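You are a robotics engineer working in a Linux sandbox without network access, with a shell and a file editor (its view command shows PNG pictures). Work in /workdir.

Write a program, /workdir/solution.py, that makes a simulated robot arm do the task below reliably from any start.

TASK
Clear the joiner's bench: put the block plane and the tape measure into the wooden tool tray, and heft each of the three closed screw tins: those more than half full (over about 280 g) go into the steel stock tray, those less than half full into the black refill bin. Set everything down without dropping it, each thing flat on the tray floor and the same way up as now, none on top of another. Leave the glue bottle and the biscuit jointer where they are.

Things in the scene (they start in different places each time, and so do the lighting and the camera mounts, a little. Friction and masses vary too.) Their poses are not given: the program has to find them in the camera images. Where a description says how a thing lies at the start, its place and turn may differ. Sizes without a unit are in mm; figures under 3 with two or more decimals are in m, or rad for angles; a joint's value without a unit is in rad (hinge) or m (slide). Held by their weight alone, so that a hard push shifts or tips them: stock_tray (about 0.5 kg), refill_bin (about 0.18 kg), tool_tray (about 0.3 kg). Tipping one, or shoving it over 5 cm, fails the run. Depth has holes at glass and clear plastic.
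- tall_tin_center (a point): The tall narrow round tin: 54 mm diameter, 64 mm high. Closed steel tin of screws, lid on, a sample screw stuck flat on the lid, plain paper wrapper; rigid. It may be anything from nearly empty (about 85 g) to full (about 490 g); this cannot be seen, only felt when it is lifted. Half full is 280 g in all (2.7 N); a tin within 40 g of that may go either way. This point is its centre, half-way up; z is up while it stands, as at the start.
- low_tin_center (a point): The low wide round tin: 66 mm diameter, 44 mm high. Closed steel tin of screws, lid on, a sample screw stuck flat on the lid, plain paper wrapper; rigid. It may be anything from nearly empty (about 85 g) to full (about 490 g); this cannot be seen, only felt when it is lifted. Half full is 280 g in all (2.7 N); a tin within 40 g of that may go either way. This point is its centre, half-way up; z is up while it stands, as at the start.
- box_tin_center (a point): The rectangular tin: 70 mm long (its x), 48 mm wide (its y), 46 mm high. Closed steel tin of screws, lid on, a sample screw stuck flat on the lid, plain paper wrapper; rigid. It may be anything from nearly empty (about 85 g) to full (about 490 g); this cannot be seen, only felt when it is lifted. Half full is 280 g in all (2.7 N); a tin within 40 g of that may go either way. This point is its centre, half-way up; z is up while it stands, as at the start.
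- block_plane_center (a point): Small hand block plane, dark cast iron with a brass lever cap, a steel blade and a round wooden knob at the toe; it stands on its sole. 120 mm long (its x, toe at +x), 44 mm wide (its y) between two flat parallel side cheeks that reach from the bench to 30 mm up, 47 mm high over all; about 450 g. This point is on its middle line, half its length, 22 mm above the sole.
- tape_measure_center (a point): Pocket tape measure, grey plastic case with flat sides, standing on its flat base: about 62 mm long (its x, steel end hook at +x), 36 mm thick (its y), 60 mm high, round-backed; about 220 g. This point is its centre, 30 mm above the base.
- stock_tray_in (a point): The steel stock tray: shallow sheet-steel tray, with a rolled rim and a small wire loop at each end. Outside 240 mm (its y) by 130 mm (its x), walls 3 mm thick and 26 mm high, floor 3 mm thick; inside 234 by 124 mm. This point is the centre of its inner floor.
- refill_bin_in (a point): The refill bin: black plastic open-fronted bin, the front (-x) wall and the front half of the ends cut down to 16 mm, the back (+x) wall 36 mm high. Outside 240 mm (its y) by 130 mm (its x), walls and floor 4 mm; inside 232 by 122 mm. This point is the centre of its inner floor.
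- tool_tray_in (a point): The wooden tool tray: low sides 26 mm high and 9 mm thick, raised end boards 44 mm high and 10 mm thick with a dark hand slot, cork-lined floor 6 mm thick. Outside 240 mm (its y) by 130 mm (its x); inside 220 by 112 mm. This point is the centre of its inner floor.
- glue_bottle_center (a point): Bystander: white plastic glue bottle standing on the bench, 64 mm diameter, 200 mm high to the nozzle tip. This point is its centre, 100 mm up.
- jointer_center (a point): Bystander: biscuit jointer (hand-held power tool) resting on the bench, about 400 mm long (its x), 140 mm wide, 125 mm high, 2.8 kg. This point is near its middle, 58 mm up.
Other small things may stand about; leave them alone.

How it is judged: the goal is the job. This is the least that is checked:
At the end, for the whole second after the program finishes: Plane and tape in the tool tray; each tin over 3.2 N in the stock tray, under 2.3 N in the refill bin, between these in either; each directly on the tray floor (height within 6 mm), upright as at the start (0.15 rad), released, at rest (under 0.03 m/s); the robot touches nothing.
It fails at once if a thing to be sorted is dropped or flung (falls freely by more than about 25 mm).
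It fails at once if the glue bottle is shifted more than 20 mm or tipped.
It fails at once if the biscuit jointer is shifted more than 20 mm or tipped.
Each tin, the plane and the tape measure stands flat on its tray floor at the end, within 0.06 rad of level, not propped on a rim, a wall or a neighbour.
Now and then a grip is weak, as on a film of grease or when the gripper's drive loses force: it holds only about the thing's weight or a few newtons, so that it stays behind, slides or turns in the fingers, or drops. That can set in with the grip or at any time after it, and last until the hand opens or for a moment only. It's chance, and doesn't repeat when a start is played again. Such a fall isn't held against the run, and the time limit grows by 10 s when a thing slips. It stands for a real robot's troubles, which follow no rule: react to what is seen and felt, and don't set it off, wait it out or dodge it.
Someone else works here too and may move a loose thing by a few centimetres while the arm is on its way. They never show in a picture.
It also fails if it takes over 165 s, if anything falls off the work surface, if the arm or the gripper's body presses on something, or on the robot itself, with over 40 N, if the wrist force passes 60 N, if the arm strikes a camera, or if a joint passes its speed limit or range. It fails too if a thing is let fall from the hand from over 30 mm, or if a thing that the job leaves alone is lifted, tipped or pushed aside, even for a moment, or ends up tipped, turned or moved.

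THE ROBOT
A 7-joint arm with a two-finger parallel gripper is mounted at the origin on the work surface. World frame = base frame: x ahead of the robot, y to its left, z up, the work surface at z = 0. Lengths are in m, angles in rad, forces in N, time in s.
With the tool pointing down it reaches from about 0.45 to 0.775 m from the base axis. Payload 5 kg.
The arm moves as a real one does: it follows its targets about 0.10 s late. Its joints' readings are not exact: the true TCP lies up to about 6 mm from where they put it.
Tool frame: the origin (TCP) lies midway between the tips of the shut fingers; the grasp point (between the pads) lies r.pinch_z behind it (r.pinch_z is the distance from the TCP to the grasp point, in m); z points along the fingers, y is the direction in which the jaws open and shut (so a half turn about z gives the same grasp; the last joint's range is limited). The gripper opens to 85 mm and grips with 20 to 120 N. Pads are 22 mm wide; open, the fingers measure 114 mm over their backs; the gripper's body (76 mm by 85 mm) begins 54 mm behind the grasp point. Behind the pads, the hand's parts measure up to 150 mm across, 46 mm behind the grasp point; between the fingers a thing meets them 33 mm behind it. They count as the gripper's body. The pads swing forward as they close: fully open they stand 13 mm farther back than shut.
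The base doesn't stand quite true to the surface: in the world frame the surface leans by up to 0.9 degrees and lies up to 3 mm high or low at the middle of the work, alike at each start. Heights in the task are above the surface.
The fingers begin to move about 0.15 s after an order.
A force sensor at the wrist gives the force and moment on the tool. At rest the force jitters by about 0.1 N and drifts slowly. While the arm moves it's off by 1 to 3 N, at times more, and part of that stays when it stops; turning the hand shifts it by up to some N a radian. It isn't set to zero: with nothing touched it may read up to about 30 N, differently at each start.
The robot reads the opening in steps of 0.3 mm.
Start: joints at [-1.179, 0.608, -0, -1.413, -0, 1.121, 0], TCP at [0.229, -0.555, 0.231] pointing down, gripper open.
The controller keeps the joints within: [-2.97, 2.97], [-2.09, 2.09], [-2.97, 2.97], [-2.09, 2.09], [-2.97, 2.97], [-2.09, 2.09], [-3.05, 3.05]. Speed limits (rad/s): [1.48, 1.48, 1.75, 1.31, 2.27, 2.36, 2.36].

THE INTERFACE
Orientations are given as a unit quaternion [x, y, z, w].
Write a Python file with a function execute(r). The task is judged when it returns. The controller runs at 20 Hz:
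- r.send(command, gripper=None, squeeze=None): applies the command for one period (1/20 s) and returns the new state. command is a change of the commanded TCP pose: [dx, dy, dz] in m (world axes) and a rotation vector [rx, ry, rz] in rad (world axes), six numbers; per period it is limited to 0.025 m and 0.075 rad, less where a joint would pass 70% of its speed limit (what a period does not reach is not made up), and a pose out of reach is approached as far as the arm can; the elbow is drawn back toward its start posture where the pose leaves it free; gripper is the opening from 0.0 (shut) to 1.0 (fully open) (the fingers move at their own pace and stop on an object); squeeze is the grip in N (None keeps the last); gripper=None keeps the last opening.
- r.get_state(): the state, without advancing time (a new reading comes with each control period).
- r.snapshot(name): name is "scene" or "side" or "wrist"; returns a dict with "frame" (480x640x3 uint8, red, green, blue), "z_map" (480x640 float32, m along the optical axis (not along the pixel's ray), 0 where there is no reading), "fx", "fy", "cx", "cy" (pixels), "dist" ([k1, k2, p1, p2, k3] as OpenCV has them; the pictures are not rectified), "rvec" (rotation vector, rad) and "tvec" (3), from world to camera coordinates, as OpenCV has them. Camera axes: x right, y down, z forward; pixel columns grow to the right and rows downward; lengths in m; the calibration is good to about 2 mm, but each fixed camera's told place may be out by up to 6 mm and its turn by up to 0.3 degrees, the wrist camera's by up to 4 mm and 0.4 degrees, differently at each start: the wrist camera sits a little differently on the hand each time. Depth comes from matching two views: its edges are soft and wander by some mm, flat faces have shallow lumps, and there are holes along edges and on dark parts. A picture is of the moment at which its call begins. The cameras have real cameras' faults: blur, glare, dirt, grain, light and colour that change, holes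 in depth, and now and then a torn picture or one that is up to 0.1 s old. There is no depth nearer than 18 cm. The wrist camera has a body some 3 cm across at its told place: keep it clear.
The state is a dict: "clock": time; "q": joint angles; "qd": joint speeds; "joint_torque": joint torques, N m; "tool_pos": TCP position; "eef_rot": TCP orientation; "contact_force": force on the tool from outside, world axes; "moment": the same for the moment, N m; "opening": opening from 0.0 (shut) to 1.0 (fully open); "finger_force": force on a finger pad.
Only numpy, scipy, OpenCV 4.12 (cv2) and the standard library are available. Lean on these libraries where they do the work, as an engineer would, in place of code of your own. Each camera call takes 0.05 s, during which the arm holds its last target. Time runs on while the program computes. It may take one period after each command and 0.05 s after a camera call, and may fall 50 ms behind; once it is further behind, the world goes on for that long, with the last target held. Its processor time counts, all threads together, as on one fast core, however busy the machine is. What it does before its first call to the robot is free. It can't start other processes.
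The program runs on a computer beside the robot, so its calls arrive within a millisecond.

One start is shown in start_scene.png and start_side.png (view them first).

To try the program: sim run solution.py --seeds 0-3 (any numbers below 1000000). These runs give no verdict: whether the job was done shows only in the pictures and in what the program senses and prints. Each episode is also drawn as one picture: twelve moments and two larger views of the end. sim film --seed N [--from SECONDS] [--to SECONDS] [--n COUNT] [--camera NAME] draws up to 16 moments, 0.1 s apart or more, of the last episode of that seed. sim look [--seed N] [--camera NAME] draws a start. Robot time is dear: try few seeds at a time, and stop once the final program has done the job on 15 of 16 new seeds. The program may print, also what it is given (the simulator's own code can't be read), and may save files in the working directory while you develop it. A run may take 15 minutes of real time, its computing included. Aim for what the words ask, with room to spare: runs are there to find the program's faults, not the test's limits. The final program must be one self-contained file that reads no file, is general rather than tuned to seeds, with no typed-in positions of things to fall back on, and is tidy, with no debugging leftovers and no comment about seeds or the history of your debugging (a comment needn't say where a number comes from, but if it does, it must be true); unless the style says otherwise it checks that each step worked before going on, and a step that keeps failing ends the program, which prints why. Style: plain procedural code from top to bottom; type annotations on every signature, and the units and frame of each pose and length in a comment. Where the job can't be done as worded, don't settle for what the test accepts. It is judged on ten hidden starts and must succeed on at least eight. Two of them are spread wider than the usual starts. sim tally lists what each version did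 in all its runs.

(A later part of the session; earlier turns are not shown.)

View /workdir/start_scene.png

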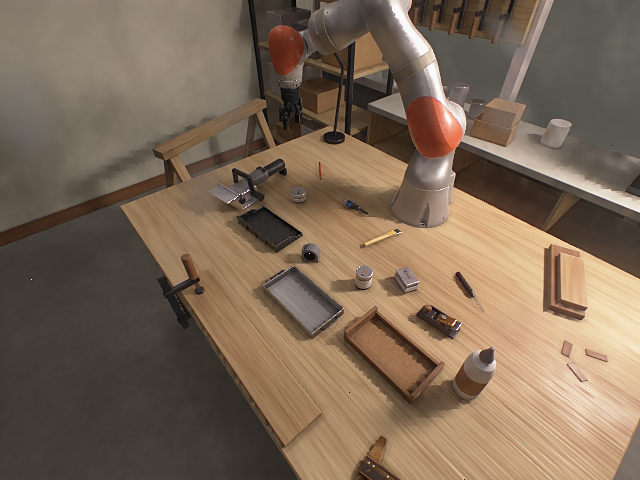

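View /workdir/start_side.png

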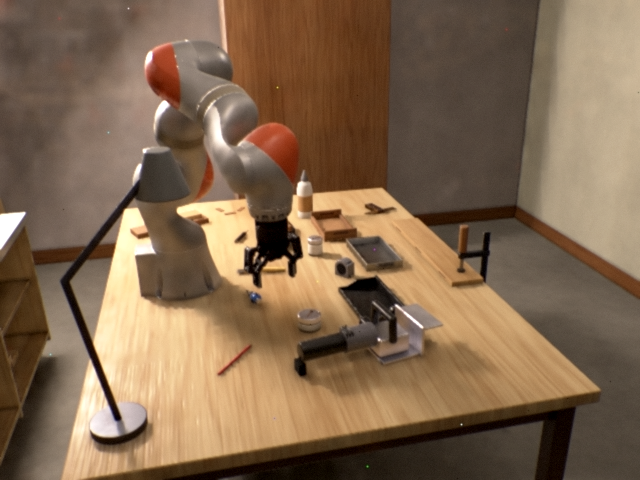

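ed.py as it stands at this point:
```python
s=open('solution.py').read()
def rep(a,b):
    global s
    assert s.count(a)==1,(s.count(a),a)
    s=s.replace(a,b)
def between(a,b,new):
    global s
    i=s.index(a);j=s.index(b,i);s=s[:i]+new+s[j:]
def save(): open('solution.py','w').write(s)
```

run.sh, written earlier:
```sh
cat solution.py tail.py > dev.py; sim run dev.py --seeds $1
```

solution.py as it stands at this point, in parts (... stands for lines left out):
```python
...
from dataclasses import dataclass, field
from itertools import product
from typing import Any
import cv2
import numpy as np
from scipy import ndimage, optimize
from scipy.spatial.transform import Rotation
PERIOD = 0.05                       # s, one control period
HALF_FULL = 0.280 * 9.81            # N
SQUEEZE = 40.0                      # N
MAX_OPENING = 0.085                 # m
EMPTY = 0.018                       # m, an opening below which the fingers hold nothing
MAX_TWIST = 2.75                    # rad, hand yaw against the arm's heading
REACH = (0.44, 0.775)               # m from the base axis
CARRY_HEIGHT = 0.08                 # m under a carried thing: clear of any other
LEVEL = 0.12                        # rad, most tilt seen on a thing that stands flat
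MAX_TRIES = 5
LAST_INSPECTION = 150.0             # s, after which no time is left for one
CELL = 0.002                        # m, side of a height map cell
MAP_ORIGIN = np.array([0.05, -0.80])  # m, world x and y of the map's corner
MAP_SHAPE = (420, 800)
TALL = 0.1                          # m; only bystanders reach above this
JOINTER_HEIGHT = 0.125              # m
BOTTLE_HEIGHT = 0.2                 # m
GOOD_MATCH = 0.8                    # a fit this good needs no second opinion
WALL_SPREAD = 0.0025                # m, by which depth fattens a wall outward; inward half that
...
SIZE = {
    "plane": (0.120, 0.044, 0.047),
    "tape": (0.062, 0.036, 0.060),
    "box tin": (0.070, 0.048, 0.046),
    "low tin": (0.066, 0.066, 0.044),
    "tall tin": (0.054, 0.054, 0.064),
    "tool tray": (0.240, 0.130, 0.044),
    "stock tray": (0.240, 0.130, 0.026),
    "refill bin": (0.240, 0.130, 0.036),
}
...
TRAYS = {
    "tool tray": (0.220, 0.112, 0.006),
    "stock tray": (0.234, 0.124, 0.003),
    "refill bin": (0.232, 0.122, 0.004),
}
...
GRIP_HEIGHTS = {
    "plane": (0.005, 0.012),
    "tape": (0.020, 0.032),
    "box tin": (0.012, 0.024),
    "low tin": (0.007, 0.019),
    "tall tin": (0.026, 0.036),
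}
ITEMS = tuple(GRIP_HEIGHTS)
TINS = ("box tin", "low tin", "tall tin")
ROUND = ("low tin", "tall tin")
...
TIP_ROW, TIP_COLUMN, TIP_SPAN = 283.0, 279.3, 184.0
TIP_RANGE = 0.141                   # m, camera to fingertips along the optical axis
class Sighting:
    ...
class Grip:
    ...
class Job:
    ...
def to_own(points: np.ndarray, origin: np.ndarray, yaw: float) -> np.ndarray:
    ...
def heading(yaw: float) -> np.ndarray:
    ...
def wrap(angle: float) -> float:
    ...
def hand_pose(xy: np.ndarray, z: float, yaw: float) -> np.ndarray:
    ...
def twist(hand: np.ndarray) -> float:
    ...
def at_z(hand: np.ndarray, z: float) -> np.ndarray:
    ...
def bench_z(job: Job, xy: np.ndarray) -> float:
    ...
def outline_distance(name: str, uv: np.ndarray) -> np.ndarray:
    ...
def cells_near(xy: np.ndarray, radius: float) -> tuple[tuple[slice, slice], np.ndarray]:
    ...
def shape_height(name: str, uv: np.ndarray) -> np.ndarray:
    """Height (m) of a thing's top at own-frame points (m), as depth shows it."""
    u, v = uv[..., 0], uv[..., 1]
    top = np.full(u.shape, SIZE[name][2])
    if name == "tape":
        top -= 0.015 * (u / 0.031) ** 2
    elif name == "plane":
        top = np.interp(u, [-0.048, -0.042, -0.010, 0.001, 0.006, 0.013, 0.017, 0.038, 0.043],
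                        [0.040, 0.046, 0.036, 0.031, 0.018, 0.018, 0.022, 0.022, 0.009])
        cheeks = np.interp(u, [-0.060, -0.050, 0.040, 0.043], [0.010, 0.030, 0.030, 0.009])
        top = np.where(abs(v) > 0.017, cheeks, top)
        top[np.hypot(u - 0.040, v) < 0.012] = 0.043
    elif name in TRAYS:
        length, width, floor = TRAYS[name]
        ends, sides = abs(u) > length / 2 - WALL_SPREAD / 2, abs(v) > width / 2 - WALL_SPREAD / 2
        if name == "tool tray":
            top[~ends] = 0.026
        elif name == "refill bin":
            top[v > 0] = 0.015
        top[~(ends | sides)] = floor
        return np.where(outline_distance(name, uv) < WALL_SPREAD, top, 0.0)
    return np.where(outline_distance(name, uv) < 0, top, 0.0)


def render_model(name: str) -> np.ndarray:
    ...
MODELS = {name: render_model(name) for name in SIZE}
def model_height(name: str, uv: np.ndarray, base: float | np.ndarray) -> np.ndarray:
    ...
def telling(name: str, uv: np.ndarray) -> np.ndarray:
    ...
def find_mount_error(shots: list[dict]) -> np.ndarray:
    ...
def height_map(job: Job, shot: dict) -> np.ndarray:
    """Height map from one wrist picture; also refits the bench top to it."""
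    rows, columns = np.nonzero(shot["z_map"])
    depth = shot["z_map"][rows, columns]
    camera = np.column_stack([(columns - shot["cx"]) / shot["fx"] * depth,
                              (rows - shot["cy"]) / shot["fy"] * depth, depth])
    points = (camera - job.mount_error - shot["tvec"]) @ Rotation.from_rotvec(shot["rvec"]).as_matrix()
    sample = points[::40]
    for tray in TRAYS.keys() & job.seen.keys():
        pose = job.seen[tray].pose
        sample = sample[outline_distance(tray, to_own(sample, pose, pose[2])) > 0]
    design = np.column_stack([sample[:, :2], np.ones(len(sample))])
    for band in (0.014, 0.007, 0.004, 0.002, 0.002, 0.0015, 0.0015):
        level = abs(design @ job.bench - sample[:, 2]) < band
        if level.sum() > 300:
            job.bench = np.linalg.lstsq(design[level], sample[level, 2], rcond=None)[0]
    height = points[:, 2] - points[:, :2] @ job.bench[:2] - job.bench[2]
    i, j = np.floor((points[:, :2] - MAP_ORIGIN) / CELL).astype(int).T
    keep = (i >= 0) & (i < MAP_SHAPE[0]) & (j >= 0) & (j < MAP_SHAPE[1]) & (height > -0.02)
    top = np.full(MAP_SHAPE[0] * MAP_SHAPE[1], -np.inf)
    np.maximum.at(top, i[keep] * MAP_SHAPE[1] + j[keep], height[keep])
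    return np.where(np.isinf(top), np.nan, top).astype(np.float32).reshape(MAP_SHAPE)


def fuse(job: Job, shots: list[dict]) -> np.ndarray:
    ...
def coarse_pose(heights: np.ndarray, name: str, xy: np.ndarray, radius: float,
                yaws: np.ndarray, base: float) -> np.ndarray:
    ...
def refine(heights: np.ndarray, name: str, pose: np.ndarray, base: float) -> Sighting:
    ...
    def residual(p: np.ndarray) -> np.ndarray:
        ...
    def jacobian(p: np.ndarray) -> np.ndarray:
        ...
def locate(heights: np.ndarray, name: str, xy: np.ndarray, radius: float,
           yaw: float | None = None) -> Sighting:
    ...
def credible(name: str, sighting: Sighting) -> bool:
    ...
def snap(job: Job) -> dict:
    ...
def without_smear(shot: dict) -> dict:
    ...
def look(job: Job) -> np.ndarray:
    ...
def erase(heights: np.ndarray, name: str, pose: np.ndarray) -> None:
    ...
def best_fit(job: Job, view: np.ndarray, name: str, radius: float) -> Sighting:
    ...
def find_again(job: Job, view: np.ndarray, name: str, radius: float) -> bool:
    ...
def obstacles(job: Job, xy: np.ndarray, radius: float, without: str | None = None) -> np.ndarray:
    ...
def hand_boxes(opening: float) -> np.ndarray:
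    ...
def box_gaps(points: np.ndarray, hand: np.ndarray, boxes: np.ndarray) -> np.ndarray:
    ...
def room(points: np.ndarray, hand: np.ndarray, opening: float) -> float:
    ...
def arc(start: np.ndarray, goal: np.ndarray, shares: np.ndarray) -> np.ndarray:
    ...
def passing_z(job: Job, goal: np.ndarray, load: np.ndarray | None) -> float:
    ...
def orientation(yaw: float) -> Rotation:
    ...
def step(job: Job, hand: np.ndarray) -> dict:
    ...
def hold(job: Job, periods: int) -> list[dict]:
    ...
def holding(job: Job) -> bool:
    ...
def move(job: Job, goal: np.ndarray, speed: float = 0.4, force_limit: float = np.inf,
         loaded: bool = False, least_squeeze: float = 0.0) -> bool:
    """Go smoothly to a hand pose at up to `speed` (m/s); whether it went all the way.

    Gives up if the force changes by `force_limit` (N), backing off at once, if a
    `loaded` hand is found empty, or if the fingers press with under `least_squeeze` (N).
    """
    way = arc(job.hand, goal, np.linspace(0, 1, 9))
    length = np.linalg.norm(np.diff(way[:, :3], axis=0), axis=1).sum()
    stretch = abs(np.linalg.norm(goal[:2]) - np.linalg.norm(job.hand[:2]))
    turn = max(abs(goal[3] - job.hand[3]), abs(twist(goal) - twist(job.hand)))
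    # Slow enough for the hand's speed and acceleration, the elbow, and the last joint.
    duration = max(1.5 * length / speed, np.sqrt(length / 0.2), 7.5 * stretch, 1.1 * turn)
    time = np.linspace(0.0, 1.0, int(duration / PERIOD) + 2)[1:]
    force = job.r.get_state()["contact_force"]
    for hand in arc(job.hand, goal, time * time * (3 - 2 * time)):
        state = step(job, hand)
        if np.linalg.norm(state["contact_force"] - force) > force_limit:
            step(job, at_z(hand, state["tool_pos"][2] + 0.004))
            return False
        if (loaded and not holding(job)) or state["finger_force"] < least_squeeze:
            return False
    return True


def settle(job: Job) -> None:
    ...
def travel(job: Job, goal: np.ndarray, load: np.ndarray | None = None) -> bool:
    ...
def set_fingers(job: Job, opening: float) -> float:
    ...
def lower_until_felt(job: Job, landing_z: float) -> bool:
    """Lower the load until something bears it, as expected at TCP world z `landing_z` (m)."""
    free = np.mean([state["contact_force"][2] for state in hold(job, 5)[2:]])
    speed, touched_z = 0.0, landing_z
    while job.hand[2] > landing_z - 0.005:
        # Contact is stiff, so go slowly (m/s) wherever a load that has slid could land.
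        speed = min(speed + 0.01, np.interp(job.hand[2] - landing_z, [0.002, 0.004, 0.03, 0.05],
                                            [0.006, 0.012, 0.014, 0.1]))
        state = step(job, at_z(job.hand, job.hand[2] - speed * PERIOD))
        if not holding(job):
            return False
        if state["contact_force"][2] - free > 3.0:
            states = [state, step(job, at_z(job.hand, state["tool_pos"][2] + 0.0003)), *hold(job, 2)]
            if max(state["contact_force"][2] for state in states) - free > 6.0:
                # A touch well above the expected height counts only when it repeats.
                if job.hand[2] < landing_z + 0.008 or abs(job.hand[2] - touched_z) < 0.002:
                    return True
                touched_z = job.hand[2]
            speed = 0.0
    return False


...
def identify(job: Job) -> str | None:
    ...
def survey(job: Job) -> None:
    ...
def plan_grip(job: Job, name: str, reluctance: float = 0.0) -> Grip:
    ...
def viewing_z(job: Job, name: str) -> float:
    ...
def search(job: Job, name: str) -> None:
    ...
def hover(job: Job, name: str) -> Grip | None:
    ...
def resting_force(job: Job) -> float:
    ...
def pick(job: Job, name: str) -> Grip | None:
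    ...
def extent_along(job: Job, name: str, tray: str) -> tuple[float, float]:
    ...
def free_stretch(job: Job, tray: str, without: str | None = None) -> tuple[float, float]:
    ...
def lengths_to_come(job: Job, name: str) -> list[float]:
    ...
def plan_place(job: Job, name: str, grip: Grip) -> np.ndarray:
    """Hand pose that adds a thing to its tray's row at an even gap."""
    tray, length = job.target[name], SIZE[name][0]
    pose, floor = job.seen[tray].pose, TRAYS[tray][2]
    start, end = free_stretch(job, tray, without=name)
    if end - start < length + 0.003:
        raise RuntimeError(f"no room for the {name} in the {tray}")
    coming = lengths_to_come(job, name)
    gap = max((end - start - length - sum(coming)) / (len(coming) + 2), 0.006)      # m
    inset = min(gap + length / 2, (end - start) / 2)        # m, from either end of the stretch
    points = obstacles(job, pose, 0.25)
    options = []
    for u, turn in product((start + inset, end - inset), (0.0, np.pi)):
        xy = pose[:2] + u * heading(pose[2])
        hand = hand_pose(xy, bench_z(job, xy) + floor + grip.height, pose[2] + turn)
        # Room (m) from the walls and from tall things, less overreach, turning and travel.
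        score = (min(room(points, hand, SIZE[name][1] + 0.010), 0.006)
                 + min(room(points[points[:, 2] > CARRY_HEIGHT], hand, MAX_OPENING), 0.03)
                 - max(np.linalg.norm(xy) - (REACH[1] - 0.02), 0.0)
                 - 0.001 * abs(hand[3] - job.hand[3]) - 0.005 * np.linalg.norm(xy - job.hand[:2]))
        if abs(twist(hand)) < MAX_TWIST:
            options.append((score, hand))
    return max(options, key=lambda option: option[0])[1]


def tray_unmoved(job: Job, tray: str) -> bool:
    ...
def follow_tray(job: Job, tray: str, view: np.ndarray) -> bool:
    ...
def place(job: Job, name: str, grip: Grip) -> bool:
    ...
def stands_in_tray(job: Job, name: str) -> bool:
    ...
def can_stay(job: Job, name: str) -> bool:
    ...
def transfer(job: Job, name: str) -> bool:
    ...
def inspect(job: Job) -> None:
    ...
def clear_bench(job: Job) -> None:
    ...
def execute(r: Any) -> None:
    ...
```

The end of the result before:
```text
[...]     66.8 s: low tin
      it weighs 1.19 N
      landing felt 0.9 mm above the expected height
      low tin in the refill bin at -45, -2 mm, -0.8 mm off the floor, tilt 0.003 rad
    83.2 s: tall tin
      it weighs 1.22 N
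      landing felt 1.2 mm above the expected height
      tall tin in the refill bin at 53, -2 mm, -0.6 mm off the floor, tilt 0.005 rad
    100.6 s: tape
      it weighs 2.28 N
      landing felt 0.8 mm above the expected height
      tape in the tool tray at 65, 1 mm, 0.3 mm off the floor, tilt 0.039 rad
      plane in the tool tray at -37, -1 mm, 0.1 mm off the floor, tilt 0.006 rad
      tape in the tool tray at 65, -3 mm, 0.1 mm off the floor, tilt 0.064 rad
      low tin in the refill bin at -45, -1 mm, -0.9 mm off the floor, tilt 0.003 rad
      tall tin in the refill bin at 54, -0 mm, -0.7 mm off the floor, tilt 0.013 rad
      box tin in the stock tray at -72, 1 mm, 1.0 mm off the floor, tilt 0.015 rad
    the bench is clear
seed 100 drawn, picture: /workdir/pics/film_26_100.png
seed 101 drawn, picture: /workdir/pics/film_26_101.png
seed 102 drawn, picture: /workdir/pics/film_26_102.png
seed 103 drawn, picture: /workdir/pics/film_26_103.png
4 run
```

```bash
cd /workdir; sim film --seed 102 --from 38 --to 70 --n 12 --camera wrist; sim film --seed 103 --from 16 --to 38 --n 16 --camera wrist
```

```text
picture: /workdir/pics/part_2_102.png
picture: /workdir/pics/part_3_103.png
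```

View /workdir/pics/part_2_102.png

View /workdir/pics/part_3_103.png

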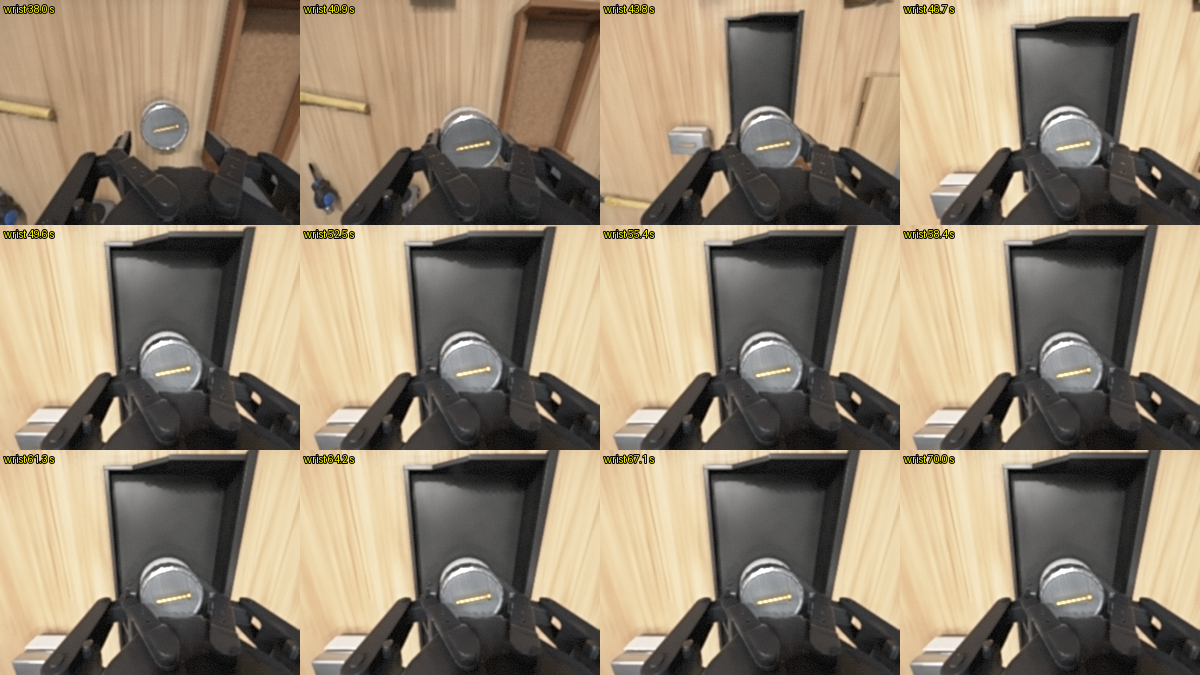

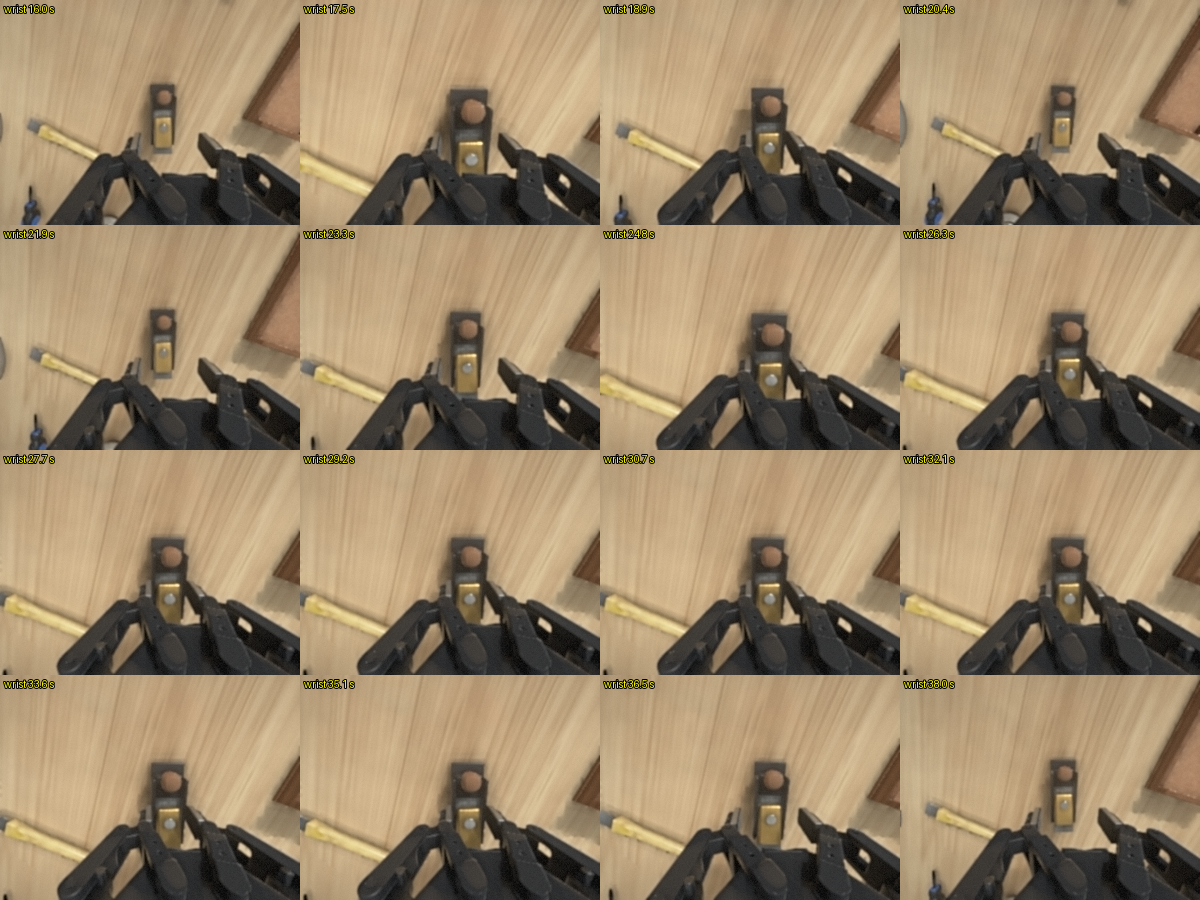

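```bash
cd /workdir; python3 - <<'E'
from ed import *
between('''            if max(state["contact_force"][2] for state in states) - free > 6.0:''','''    return False


# ----''','''            firm = max(state["contact_force"][2] for state in states) - free > 6.0
            # A touch that is faint, or well above the expected height, counts when it repeats.
            if (firm and job.hand[2] < landing_z + 0.008) or touched_z - job.hand[2] < 0.002:
                return True
            speed, touched_z = 0.0, job.hand[2]
''')
rep("speed, touched_z = 0.0, landing_z\n","speed, touched_z = 0.0, np.inf      # m/s; TCP world z (m) at the last touch\n")
rep("points[:, 2] > CARRY_HEIGHT]","points[:, 2] > 0.08]")
rep('''(0.014, 0.007, 0.004, 0.002, 0.002, 0.0015, 0.0015):''','''(0.014, 0.007, 0.004, 0.002, 0.002, 0.0015, 0.0015):    # m about the bench top''')
rep("    if name == \"tape\":\n        top -=","    if name == \"tape\":          # round back\n        top -=")
rep("    elif name == \"plane\":\n","    elif name == \"plane\":       # blade and cap at -u, low toe with its knob at +u\n")
rep("        elif name == \"refill bin\":\n","        elif name == \"refill bin\":      # the cut-down front is at +v\n")
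save()
E
sed -n '/^def lower_until/,/^# ---/p' solution.py; sim run solution.py --seeds 200-207 > r2.txt 2>&1; grep -v -E " in the (tool|stock|refill).* at " r2.txt | grep -v -E "felt (-?0|1)\.[0-9] mm"
```

```text
def lower_until_felt(job: Job, landing_z: float) -> bool:
    """Lower the load until something bears it, as expected at TCP world z `landing_z` (m)."""
    free = np.mean([state["contact_force"][2] for state in hold(job, 5)[2:]])
    speed, touched_z = 0.0, np.inf      # m/s; TCP world z (m) at the last touch
    while job.hand[2] > landing_z - 0.005:
        # Contact is stiff, so go slowly (m/s) wherever a load that has slid could land.
        speed = min(speed + 0.01, np.interp(job.hand[2] - landing_z, [0.002, 0.004, 0.03, 0.05],
                                            [0.006, 0.012, 0.014, 0.1]))
        state = step(job, at_z(job.hand, job.hand[2] - speed * PERIOD))
        if not holding(job):
            return False
        if state["contact_force"][2] - free > 3.0:
            states = [state, step(job, at_z(job.hand, state["tool_pos"][2] + 0.0003)), *hold(job, 2)]
            firm = max(state["contact_force"][2] for state in states) - free > 6.0
            # A touch that is faint, or well above the expected height, counts when it repeats.
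            if (firm and job.hand[2] < landing_z + 0.008) or touched_z - job.hand[2] < 0.002:
                return True
            speed, touched_z = 0.0, job.hand[2]
    return False


# ---------------------------------------------------------------- the job's steps
seed 200: ran (96.34 s, 2.84 s of it while the program computed)
  peaks (forces smoothed over 0.04 s; joint_speed as a share of its limit): {'wrist_N': 18.73, 'joint_speed': 0.51}
  printed:
    11.3 s: low tin
      it weighs 1.25 N
    26.3 s: tall tin
      it weighs 2.74 N
    41.9 s: box tin
      it weighs 4.70 N
    57.0 s: tape
      it weighs 1.99 N
    72.2 s: plane
      it weighs 3.96 N
    the bench is clear
seed 201: ran (100.85 s, 3.9 s of it while the program computed)
  peaks (forces smoothed over 0.04 s; joint_speed as a share of its limit): {'wrist_N': 23.29, 'joint_speed': 0.67}
  printed:
    12.3 s: low tin
      it weighs 4.10 N
    28.1 s: tape
      it weighs 1.80 N
    45.4 s: tall tin
      it weighs 3.19 N
      landing felt 4.0 mm above the expected height
    61.2 s: box tin
      it weighs 2.52 N
    76.6 s: plane
      it weighs 3.65 N
    the bench is clear
seed 202: ran (98.22 s, 2.98 s of it while the program computed)
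  peaks (forces smoothed over 0.04 s; joint_speed as a share of its limit): {'wrist_N': 22.61, 'joint_speed': 0.52}
  printed:
    11.4 s: tape
      it weighs 2.41 N
    28.2 s: tall tin
      it weighs 1.03 N
    44.0 s: low tin
      it weighs 1.12 N
    59.9 s: plane
      it weighs 4.34 N
    76.4 s: box tin
      it weighs 1.27 N
    the bench is clear
seed 203: ran (99.98 s, 2.88 s of it while the program computed)
  peaks (forces smoothed over 0.04 s; joint_speed as a share of its limit): {'wrist_N': 16.79, 'joint_speed': 0.58}; upsets: ['tall_tin was moved 23 mm at 12.8 s']
  printed:
    11.4 s: low tin
      it weighs 4.42 N
    29.2 s: plane
      it weighs 5.02 N
    44.7 s: tape
      it weighs 2.40 N
    60.5 s: tall tin
      it weighs 4.45 N
    77.2 s: box tin
      it weighs 4.69 N
    the bench is clear
seed 204: ran (95.8 s, 2.65 s of it while the program computed)
  peaks (forces smoothed over 0.04 s; joint_speed as a share of its limit): {'wrist_N': 18.21, 'joint_speed': 0.58}
  printed:
    11.1 s: plane
      it weighs 4.95 N
    27.3 s: box tin
      it weighs 4.58 N
    44.3 s: tall tin
      it weighs 3.26 N
    59.5 s: tape
      it weighs 2.33 N
    74.8 s: low tin
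      it weighs 2.05 N
    the bench is clear
seed 205: ran (102.02 s, 3.52 s of it while the program computed)
  peaks (forces smoothed over 0.04 s; joint_speed as a share of its limit): {'wrist_N': 23.93, 'joint_speed': 0.57}; upsets: ['tall_tin was moved 21 mm at 20.2 s']
  printed:
    12.0 s: plane
      it weighs 4.04 N
      landing felt 5.1 mm above the expected height
    29.7 s: low tin
      it weighs 3.18 N
    47.0 s: box tin
      it weighs 4.65 N
    62.0 s: tall tin
      it weighs 0.88 N
    78.3 s: tape
      it weighs 2.12 N
    the bench is clear
seed 206: ran (117.3 s, 3.6 s of it while the program computed)
  peaks (forces smoothed over 0.04 s; joint_speed as a share of its limit): {'wrist_N': 17.27, 'joint_speed': 0.55}; upsets: ['tall_tin was moved 22 mm at 13.1 s']
  printed:
    12.1 s: tall tin
      the grip gave way; starting afresh
    22.8 s: tall tin
      it weighs 1.96 N
      landing felt 5.8 mm above the expected height
    42.1 s: low tin
      it weighs 4.35 N
    58.2 s: box tin
      it weighs 2.87 N
    76.6 s: plane
      it weighs 4.82 N
    93.4 s: tape
      it weighs 2.16 N
    the bench is clear
seed 207: ran (101.73 s, 3.83 s of it while the program computed)
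  peaks (forces smoothed over 0.04 s; joint_speed as a share of its limit): {'wrist_N': 15.61, 'joint_speed': 0.58}; upsets: ['tall_tin was moved 16 mm at 13.2 s']
  printed:
    12.2 s: tape
      it weighs 2.60 N
    28.3 s: tall tin
      it weighs 2.16 N
    45.8 s: low tin
      it weighs 1.89 N
    61.2 s: box tin
      it weighs 4.73 N
    77.0 s: plane
      it weighs 4.89 N
    the bench is clear
seed 200 drawn, picture: /workdir/pics/film_34_200.png
seed 201 drawn, picture: /workdir/pics/film_34_201.png
seed 202 drawn, picture: /workdir/pics/film_34_202.png
seed 203 drawn, picture: /workdir/pics/film_34_203.png
seed 204 drawn, picture: /workdir/pics/film_34_204.png
seed 205 drawn, picture: /workdir/pics/film_34_205.png
seed 206 drawn, picture: /workdir/pics/film_34_206.png
seed 207 drawn, picture: /workdir/pics/film_34_207.png
8 run
```

```bash
cd /workdir; sim run solution.py --seeds 208-215 > r3.txt 2>&1; grep -v -E " in the (tool|stock|refill).* at " r3.txt | grep -v -E "felt (-?0|1)\.[0-9] mm"; python3 - <<'E'
import re,subprocess,cv2,numpy as np
T=open('r2.txt').read()+open('r3.txt').read();I=[]
for b in re.split(r'(?=seed \d+: )',T)[1:]:
    s,t=re.match(r'seed (\d+): \D*([\d.]+)',b).groups()
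    o=subprocess.run(f'sim film --seed {s} --from {float(t)-.2:.2f} --to {float(t)-.05:.2f} --n 1 --camera scene',shell=True,capture_output=True,text=True).stdout
    im=cv2.imread(o.split()[-1]);I.append((s,im))
    print(s,im.shape,dict(re.findall(r'(\w+ tin) in the (\w+)',b)))
import pickle;pickle.dump(I,open('ends.pkl','wb'))
A=np.array([[float(x) for x in m] for m in re.findall(r', (-?\d+) mm, (-?[\d.]+) mm off the floor, tilt ([\d.]+)',T)]);print(A.min(0),A.max(0))
print([l for l in T.splitlines() if 'tilt' in l and float(l.split()[-2])>.05])
E
```

```text
seed 208: ran (103.5 s, 2.65 s of it while the program computed)
  peaks (forces smoothed over 0.04 s; joint_speed as a share of its limit): {'wrist_N': 19.53, 'joint_speed': 0.55}
  printed:
    11.2 s: low tin
      it weighs 1.50 N
    29.6 s: tape
      it weighs 2.48 N
    46.8 s: tall tin
      it weighs 3.19 N
    62.0 s: plane
      it weighs 3.87 N
    79.7 s: box tin
      it weighs 4.53 N
      landing felt 5.1 mm above the expected height
    the bench is clear
seed 209: ran (104.72 s, 3.52 s of it while the program computed)
  peaks (forces smoothed over 0.04 s; joint_speed as a share of its limit): {'wrist_N': 19.62, 'joint_speed': 0.57}
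  printed:
    12.0 s: tall tin
      it weighs 4.40 N
    28.9 s: low tin
      it weighs 3.67 N
    46.2 s: tape
      it weighs 2.12 N
    63.5 s: plane
      it weighs 4.05 N
    81.1 s: box tin
      it weighs 3.12 N
    the bench is clear
seed 210: ran (110.17 s, 3.88 s of it while the program computed)
  peaks (forces smoothed over 0.04 s; joint_speed as a share of its limit): {'wrist_N': 22.45, 'joint_speed': 0.56}; upsets: ['tall_tin was moved 23 mm at 13.3 s']
  printed:
    12.3 s: tall tin
      the grip gave way; starting afresh
    21.3 s: tall tin
      it weighs 1.75 N
    37.7 s: box tin
      it weighs 2.03 N
    54.0 s: plane
      it weighs 3.78 N
    70.2 s: low tin
      it weighs 1.13 N
    87.6 s: tape
      it weighs 2.41 N
    the bench is clear
seed 211: ran (100.53 s, 2.68 s of it while the program computed)
  peaks (forces smoothed over 0.04 s; joint_speed as a share of its limit): {'wrist_N': 19.56, 'joint_speed': 0.57}; upsets: ['tall_tin was moved 22 mm at 12.2 s']
  printed:
    11.2 s: tall tin
      it weighs 4.68 N
    26.9 s: box tin
      it weighs 4.30 N
    43.3 s: tape
      it weighs 1.87 N
    60.7 s: low tin
      it weighs 2.60 N
    76.1 s: plane
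      it weighs 4.30 N
    the bench is clear
seed 212: ran (54.56 s, 3.31 s of it while the program computed)
  peaks (forces smoothed over 0.04 s; joint_speed as a share of its limit): {'wrist_N': 17.97, 'joint_speed': 0.49}
  printed:
    11.8 s: low tin
      it weighs 4.04 N
    26.8 s: tall tin
      it weighs 3.76 N
    41.6 s: box tin
      it weighs 2.18 N
    stopped: the refill bin is not to be seen
seed 213: ran (103.08 s, 3.83 s of it while the program computed)
  peaks (forces smoothed over 0.04 s; joint_speed as a share of its limit): {'wrist_N': 21.96, 'joint_speed': 0.56}
  printed:
    12.2 s: box tin
      it weighs 0.85 N
    30.1 s: tall tin
      it weighs 0.72 N
    45.3 s: low tin
      it weighs 2.58 N
    63.0 s: plane
      it weighs 4.78 N
    78.7 s: tape
      it weighs 2.40 N
    the bench is clear
seed 214: ran (103.86 s, 2.66 s of it while the program computed)
  peaks (forces smoothed over 0.04 s; joint_speed as a share of its limit): {'wrist_N': 17.38, 'joint_speed': 0.53}; upsets: ['tall_tin was moved 24 mm at 12.0 s']
  printed:
    11.1 s: low tin
      it weighs 4.16 N
    27.5 s: plane
      it weighs 4.20 N
    44.2 s: tall tin
      it weighs 3.01 N
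    61.0 s: box tin
      it weighs 3.10 N
    78.5 s: tape
      it weighs 1.97 N
    the bench is clear
seed 215: ran (105.09 s, 3.64 s of it while the program computed)
  peaks (forces smoothed over 0.04 s; joint_speed as a share of its limit): {'wrist_N': 16.32, 'joint_speed': 0.54}; upsets: ['tall_tin was moved 25 mm at 14.4 s']
  printed:
    12.1 s: plane
      it weighs 4.83 N
    30.0 s: box tin
      it weighs 2.75 N
    46.4 s: tall tin
      it weighs 3.41 N
    63.3 s: low tin
      it weighs 4.44 N
    81.7 s: tape
      it weighs 1.68 N
    the bench is clear
seed 208 drawn, picture: /workdir/pics/film_42_208.png
seed 209 drawn, picture: /workdir/pics/film_42_209.png
seed 210 drawn, picture: /workdir/pics/film_42_210.png
seed 211 drawn, picture: /workdir/pics/film_42_211.png
seed 212 drawn, picture: /workdir/pics/film_42_212.png
seed 213 drawn, picture: /workdir/pics/film_42_213.png
seed 214 drawn, picture: /workdir/pics/film_42_214.png
seed 215 drawn, picture: /workdir/pics/film_42_215.png
8 run
200 (450, 1200, 3) {'low tin': 'refill', 'tall tin': 'refill', 'box tin': 'stock'}
201 (450, 1200, 3) {'low tin': 'stock', 'tall tin': 'stock', 'box tin': 'refill'}
202 (450, 1200, 3) {'tall tin': 'refill', 'low tin': 'refill', 'box tin': 'refill'}
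203 (450, 1200, 3) {'low tin': 'stock', 'tall tin': 'stock', 'box tin': 'stock'}
204 (450, 1200, 3) {'box tin': 'stock', 'tall tin': 'stock', 'low tin': 'refill'}
205 (450, 1200, 3) {'low tin': 'stock', 'box tin': 'stock', 'tall tin': 'refill'}
206 (450, 1200, 3) {'tall tin': 'refill', 'low tin': 'stock', 'box tin': 'stock'}
207 (450, 1200, 3) {'tall tin': 'refill', 'low tin': 'refill', 'box tin': 'stock'}
208 (450, 1200, 3) {'low tin': 'refill', 'tall tin': 'stock', 'box tin': 'stock'}
209 (450, 1200, 3) {'tall tin': 'stock', 'low tin': 'stock', 'box tin': 'stock'}
210 (450, 1200, 3) {'tall tin': 'refill', 'box tin': 'refill', 'low tin': 'refill'}
211 (450, 1200, 3) {'tall tin': 'stock', 'box tin': 'stock', 'low tin': 'refill'}
212 (450, 1200, 3) {'low tin': 'stock', 'tall tin': 'stock'}
213 (450, 1200, 3) {'box tin': 'refill', 'tall tin': 'refill', 'low tin': 'refill'}
214 (450, 1200, 3) {'low tin': 'stock', 'tall tin': 'stock', 'box tin': 'stock'}
215 (450, 1200, 3) {'box tin': 'stock', 'tall tin': 'stock', 'low tin': 'stock'}
[-5.  -1.3  0. ] [3.    1.4   0.038]
[]
```

View /workdir/pics/film_42_212.png

```bash
cd /workdir; sh run.sh 212
```

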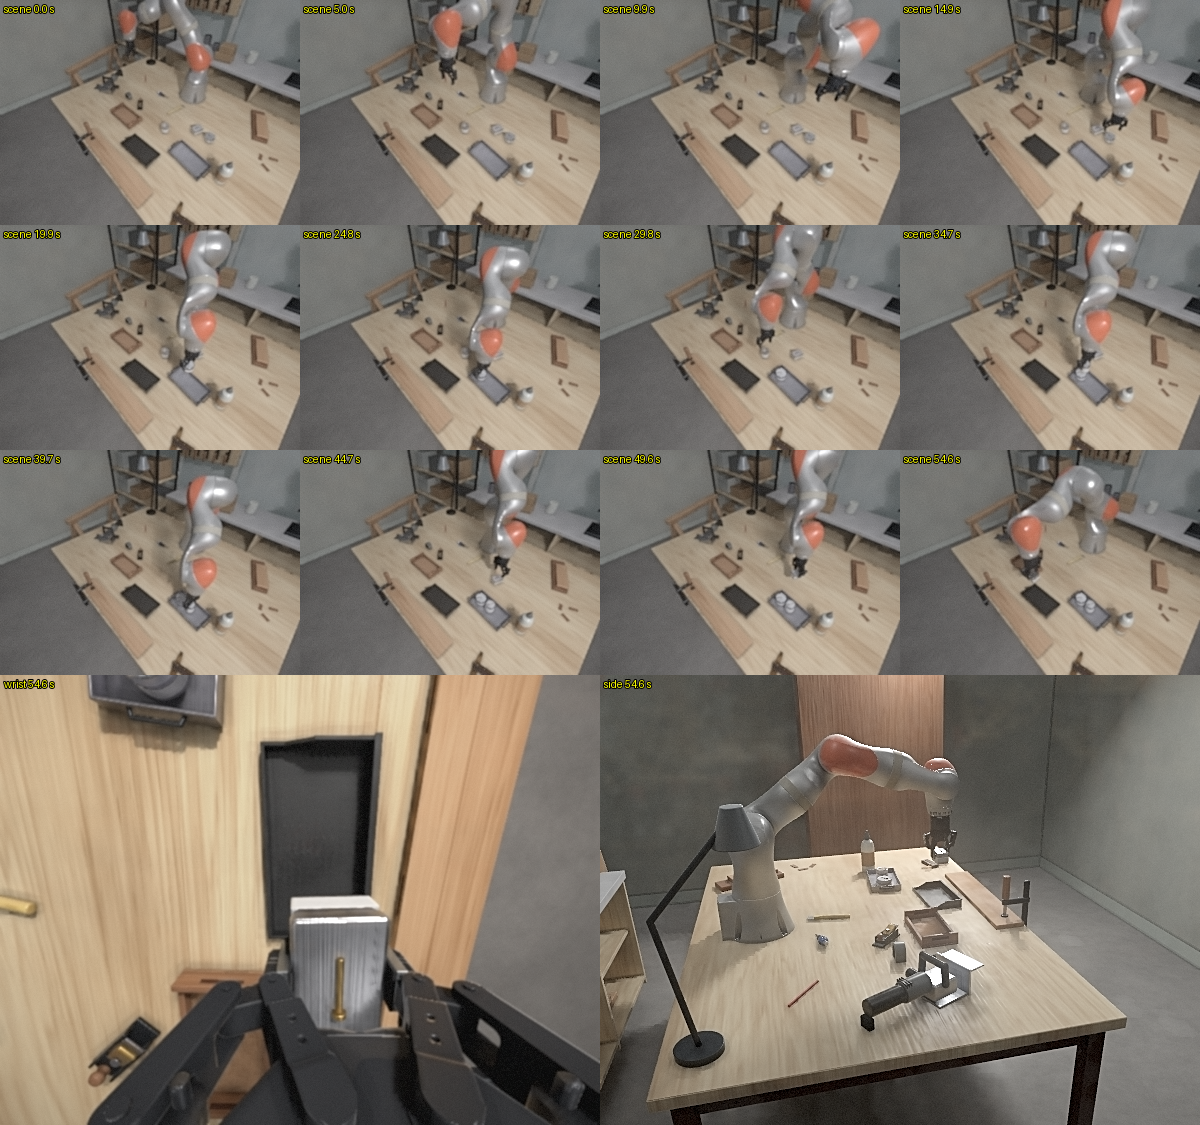

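```text
seed 212: ran (55.38 s, 4.28 s of it while the program computed)
  peaks (forces smoothed over 0.04 s; joint_speed as a share of its limit): {'wrist_N': 17.58, 'joint_speed': 0.49}
  printed:
    12.2 s: low tin
          [13.7] low tin shift [ 4.2 -1.3] base -0.8 tilt 0.01 match 1.00
      it weighs 4.09 N
          [20.7] stock tray shift [ 4.4 -0.7] base 0.0 tilt 0.00 match 0.91
      landing felt 0.9 mm above the expected height
      low tin in the stock tray at -73, -1 mm, -0.7 mm off the floor, tilt 0.003 rad
    27.3 s: tall tin
          [28.7] tall tin shift [ 3.9 -2.5] base -0.4 tilt 0.02 match 0.99
      it weighs 3.57 N
          [35.7] stock tray shift [4.7 0. ] base 0.0 tilt 0.00 match 0.91
      landing felt 1.0 mm above the expected height
      tall tin in the stock tray at -1, -2 mm, -0.4 mm off the floor, tilt 0.017 rad
    42.4 s: box tin
          [44.4] box tin shift [3.5 2.8] base 1.1 tilt 0.01 match 0.98
      it weighs 1.98 N
          [52.6] refill bin NOT FOUND Sighting(pose=array([0.71192248, 0.10347647, 1.64388692]), base=np.float64(0.0), tilt=0.0, match=0.37155963302752293)
          [53.8] refill bin NOT FOUND Sighting(pose=array([0.58005689, 0.8135102 , 0.54066106]), base=np.float64(0.0), tilt=0.0, match=0.0)
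    stopped: the refill bin is not to be seen
    end 54.025 logs/318_361.pkl
seed 212 drawn, picture: /workdir/pics/film_43_212.png
1 run
```

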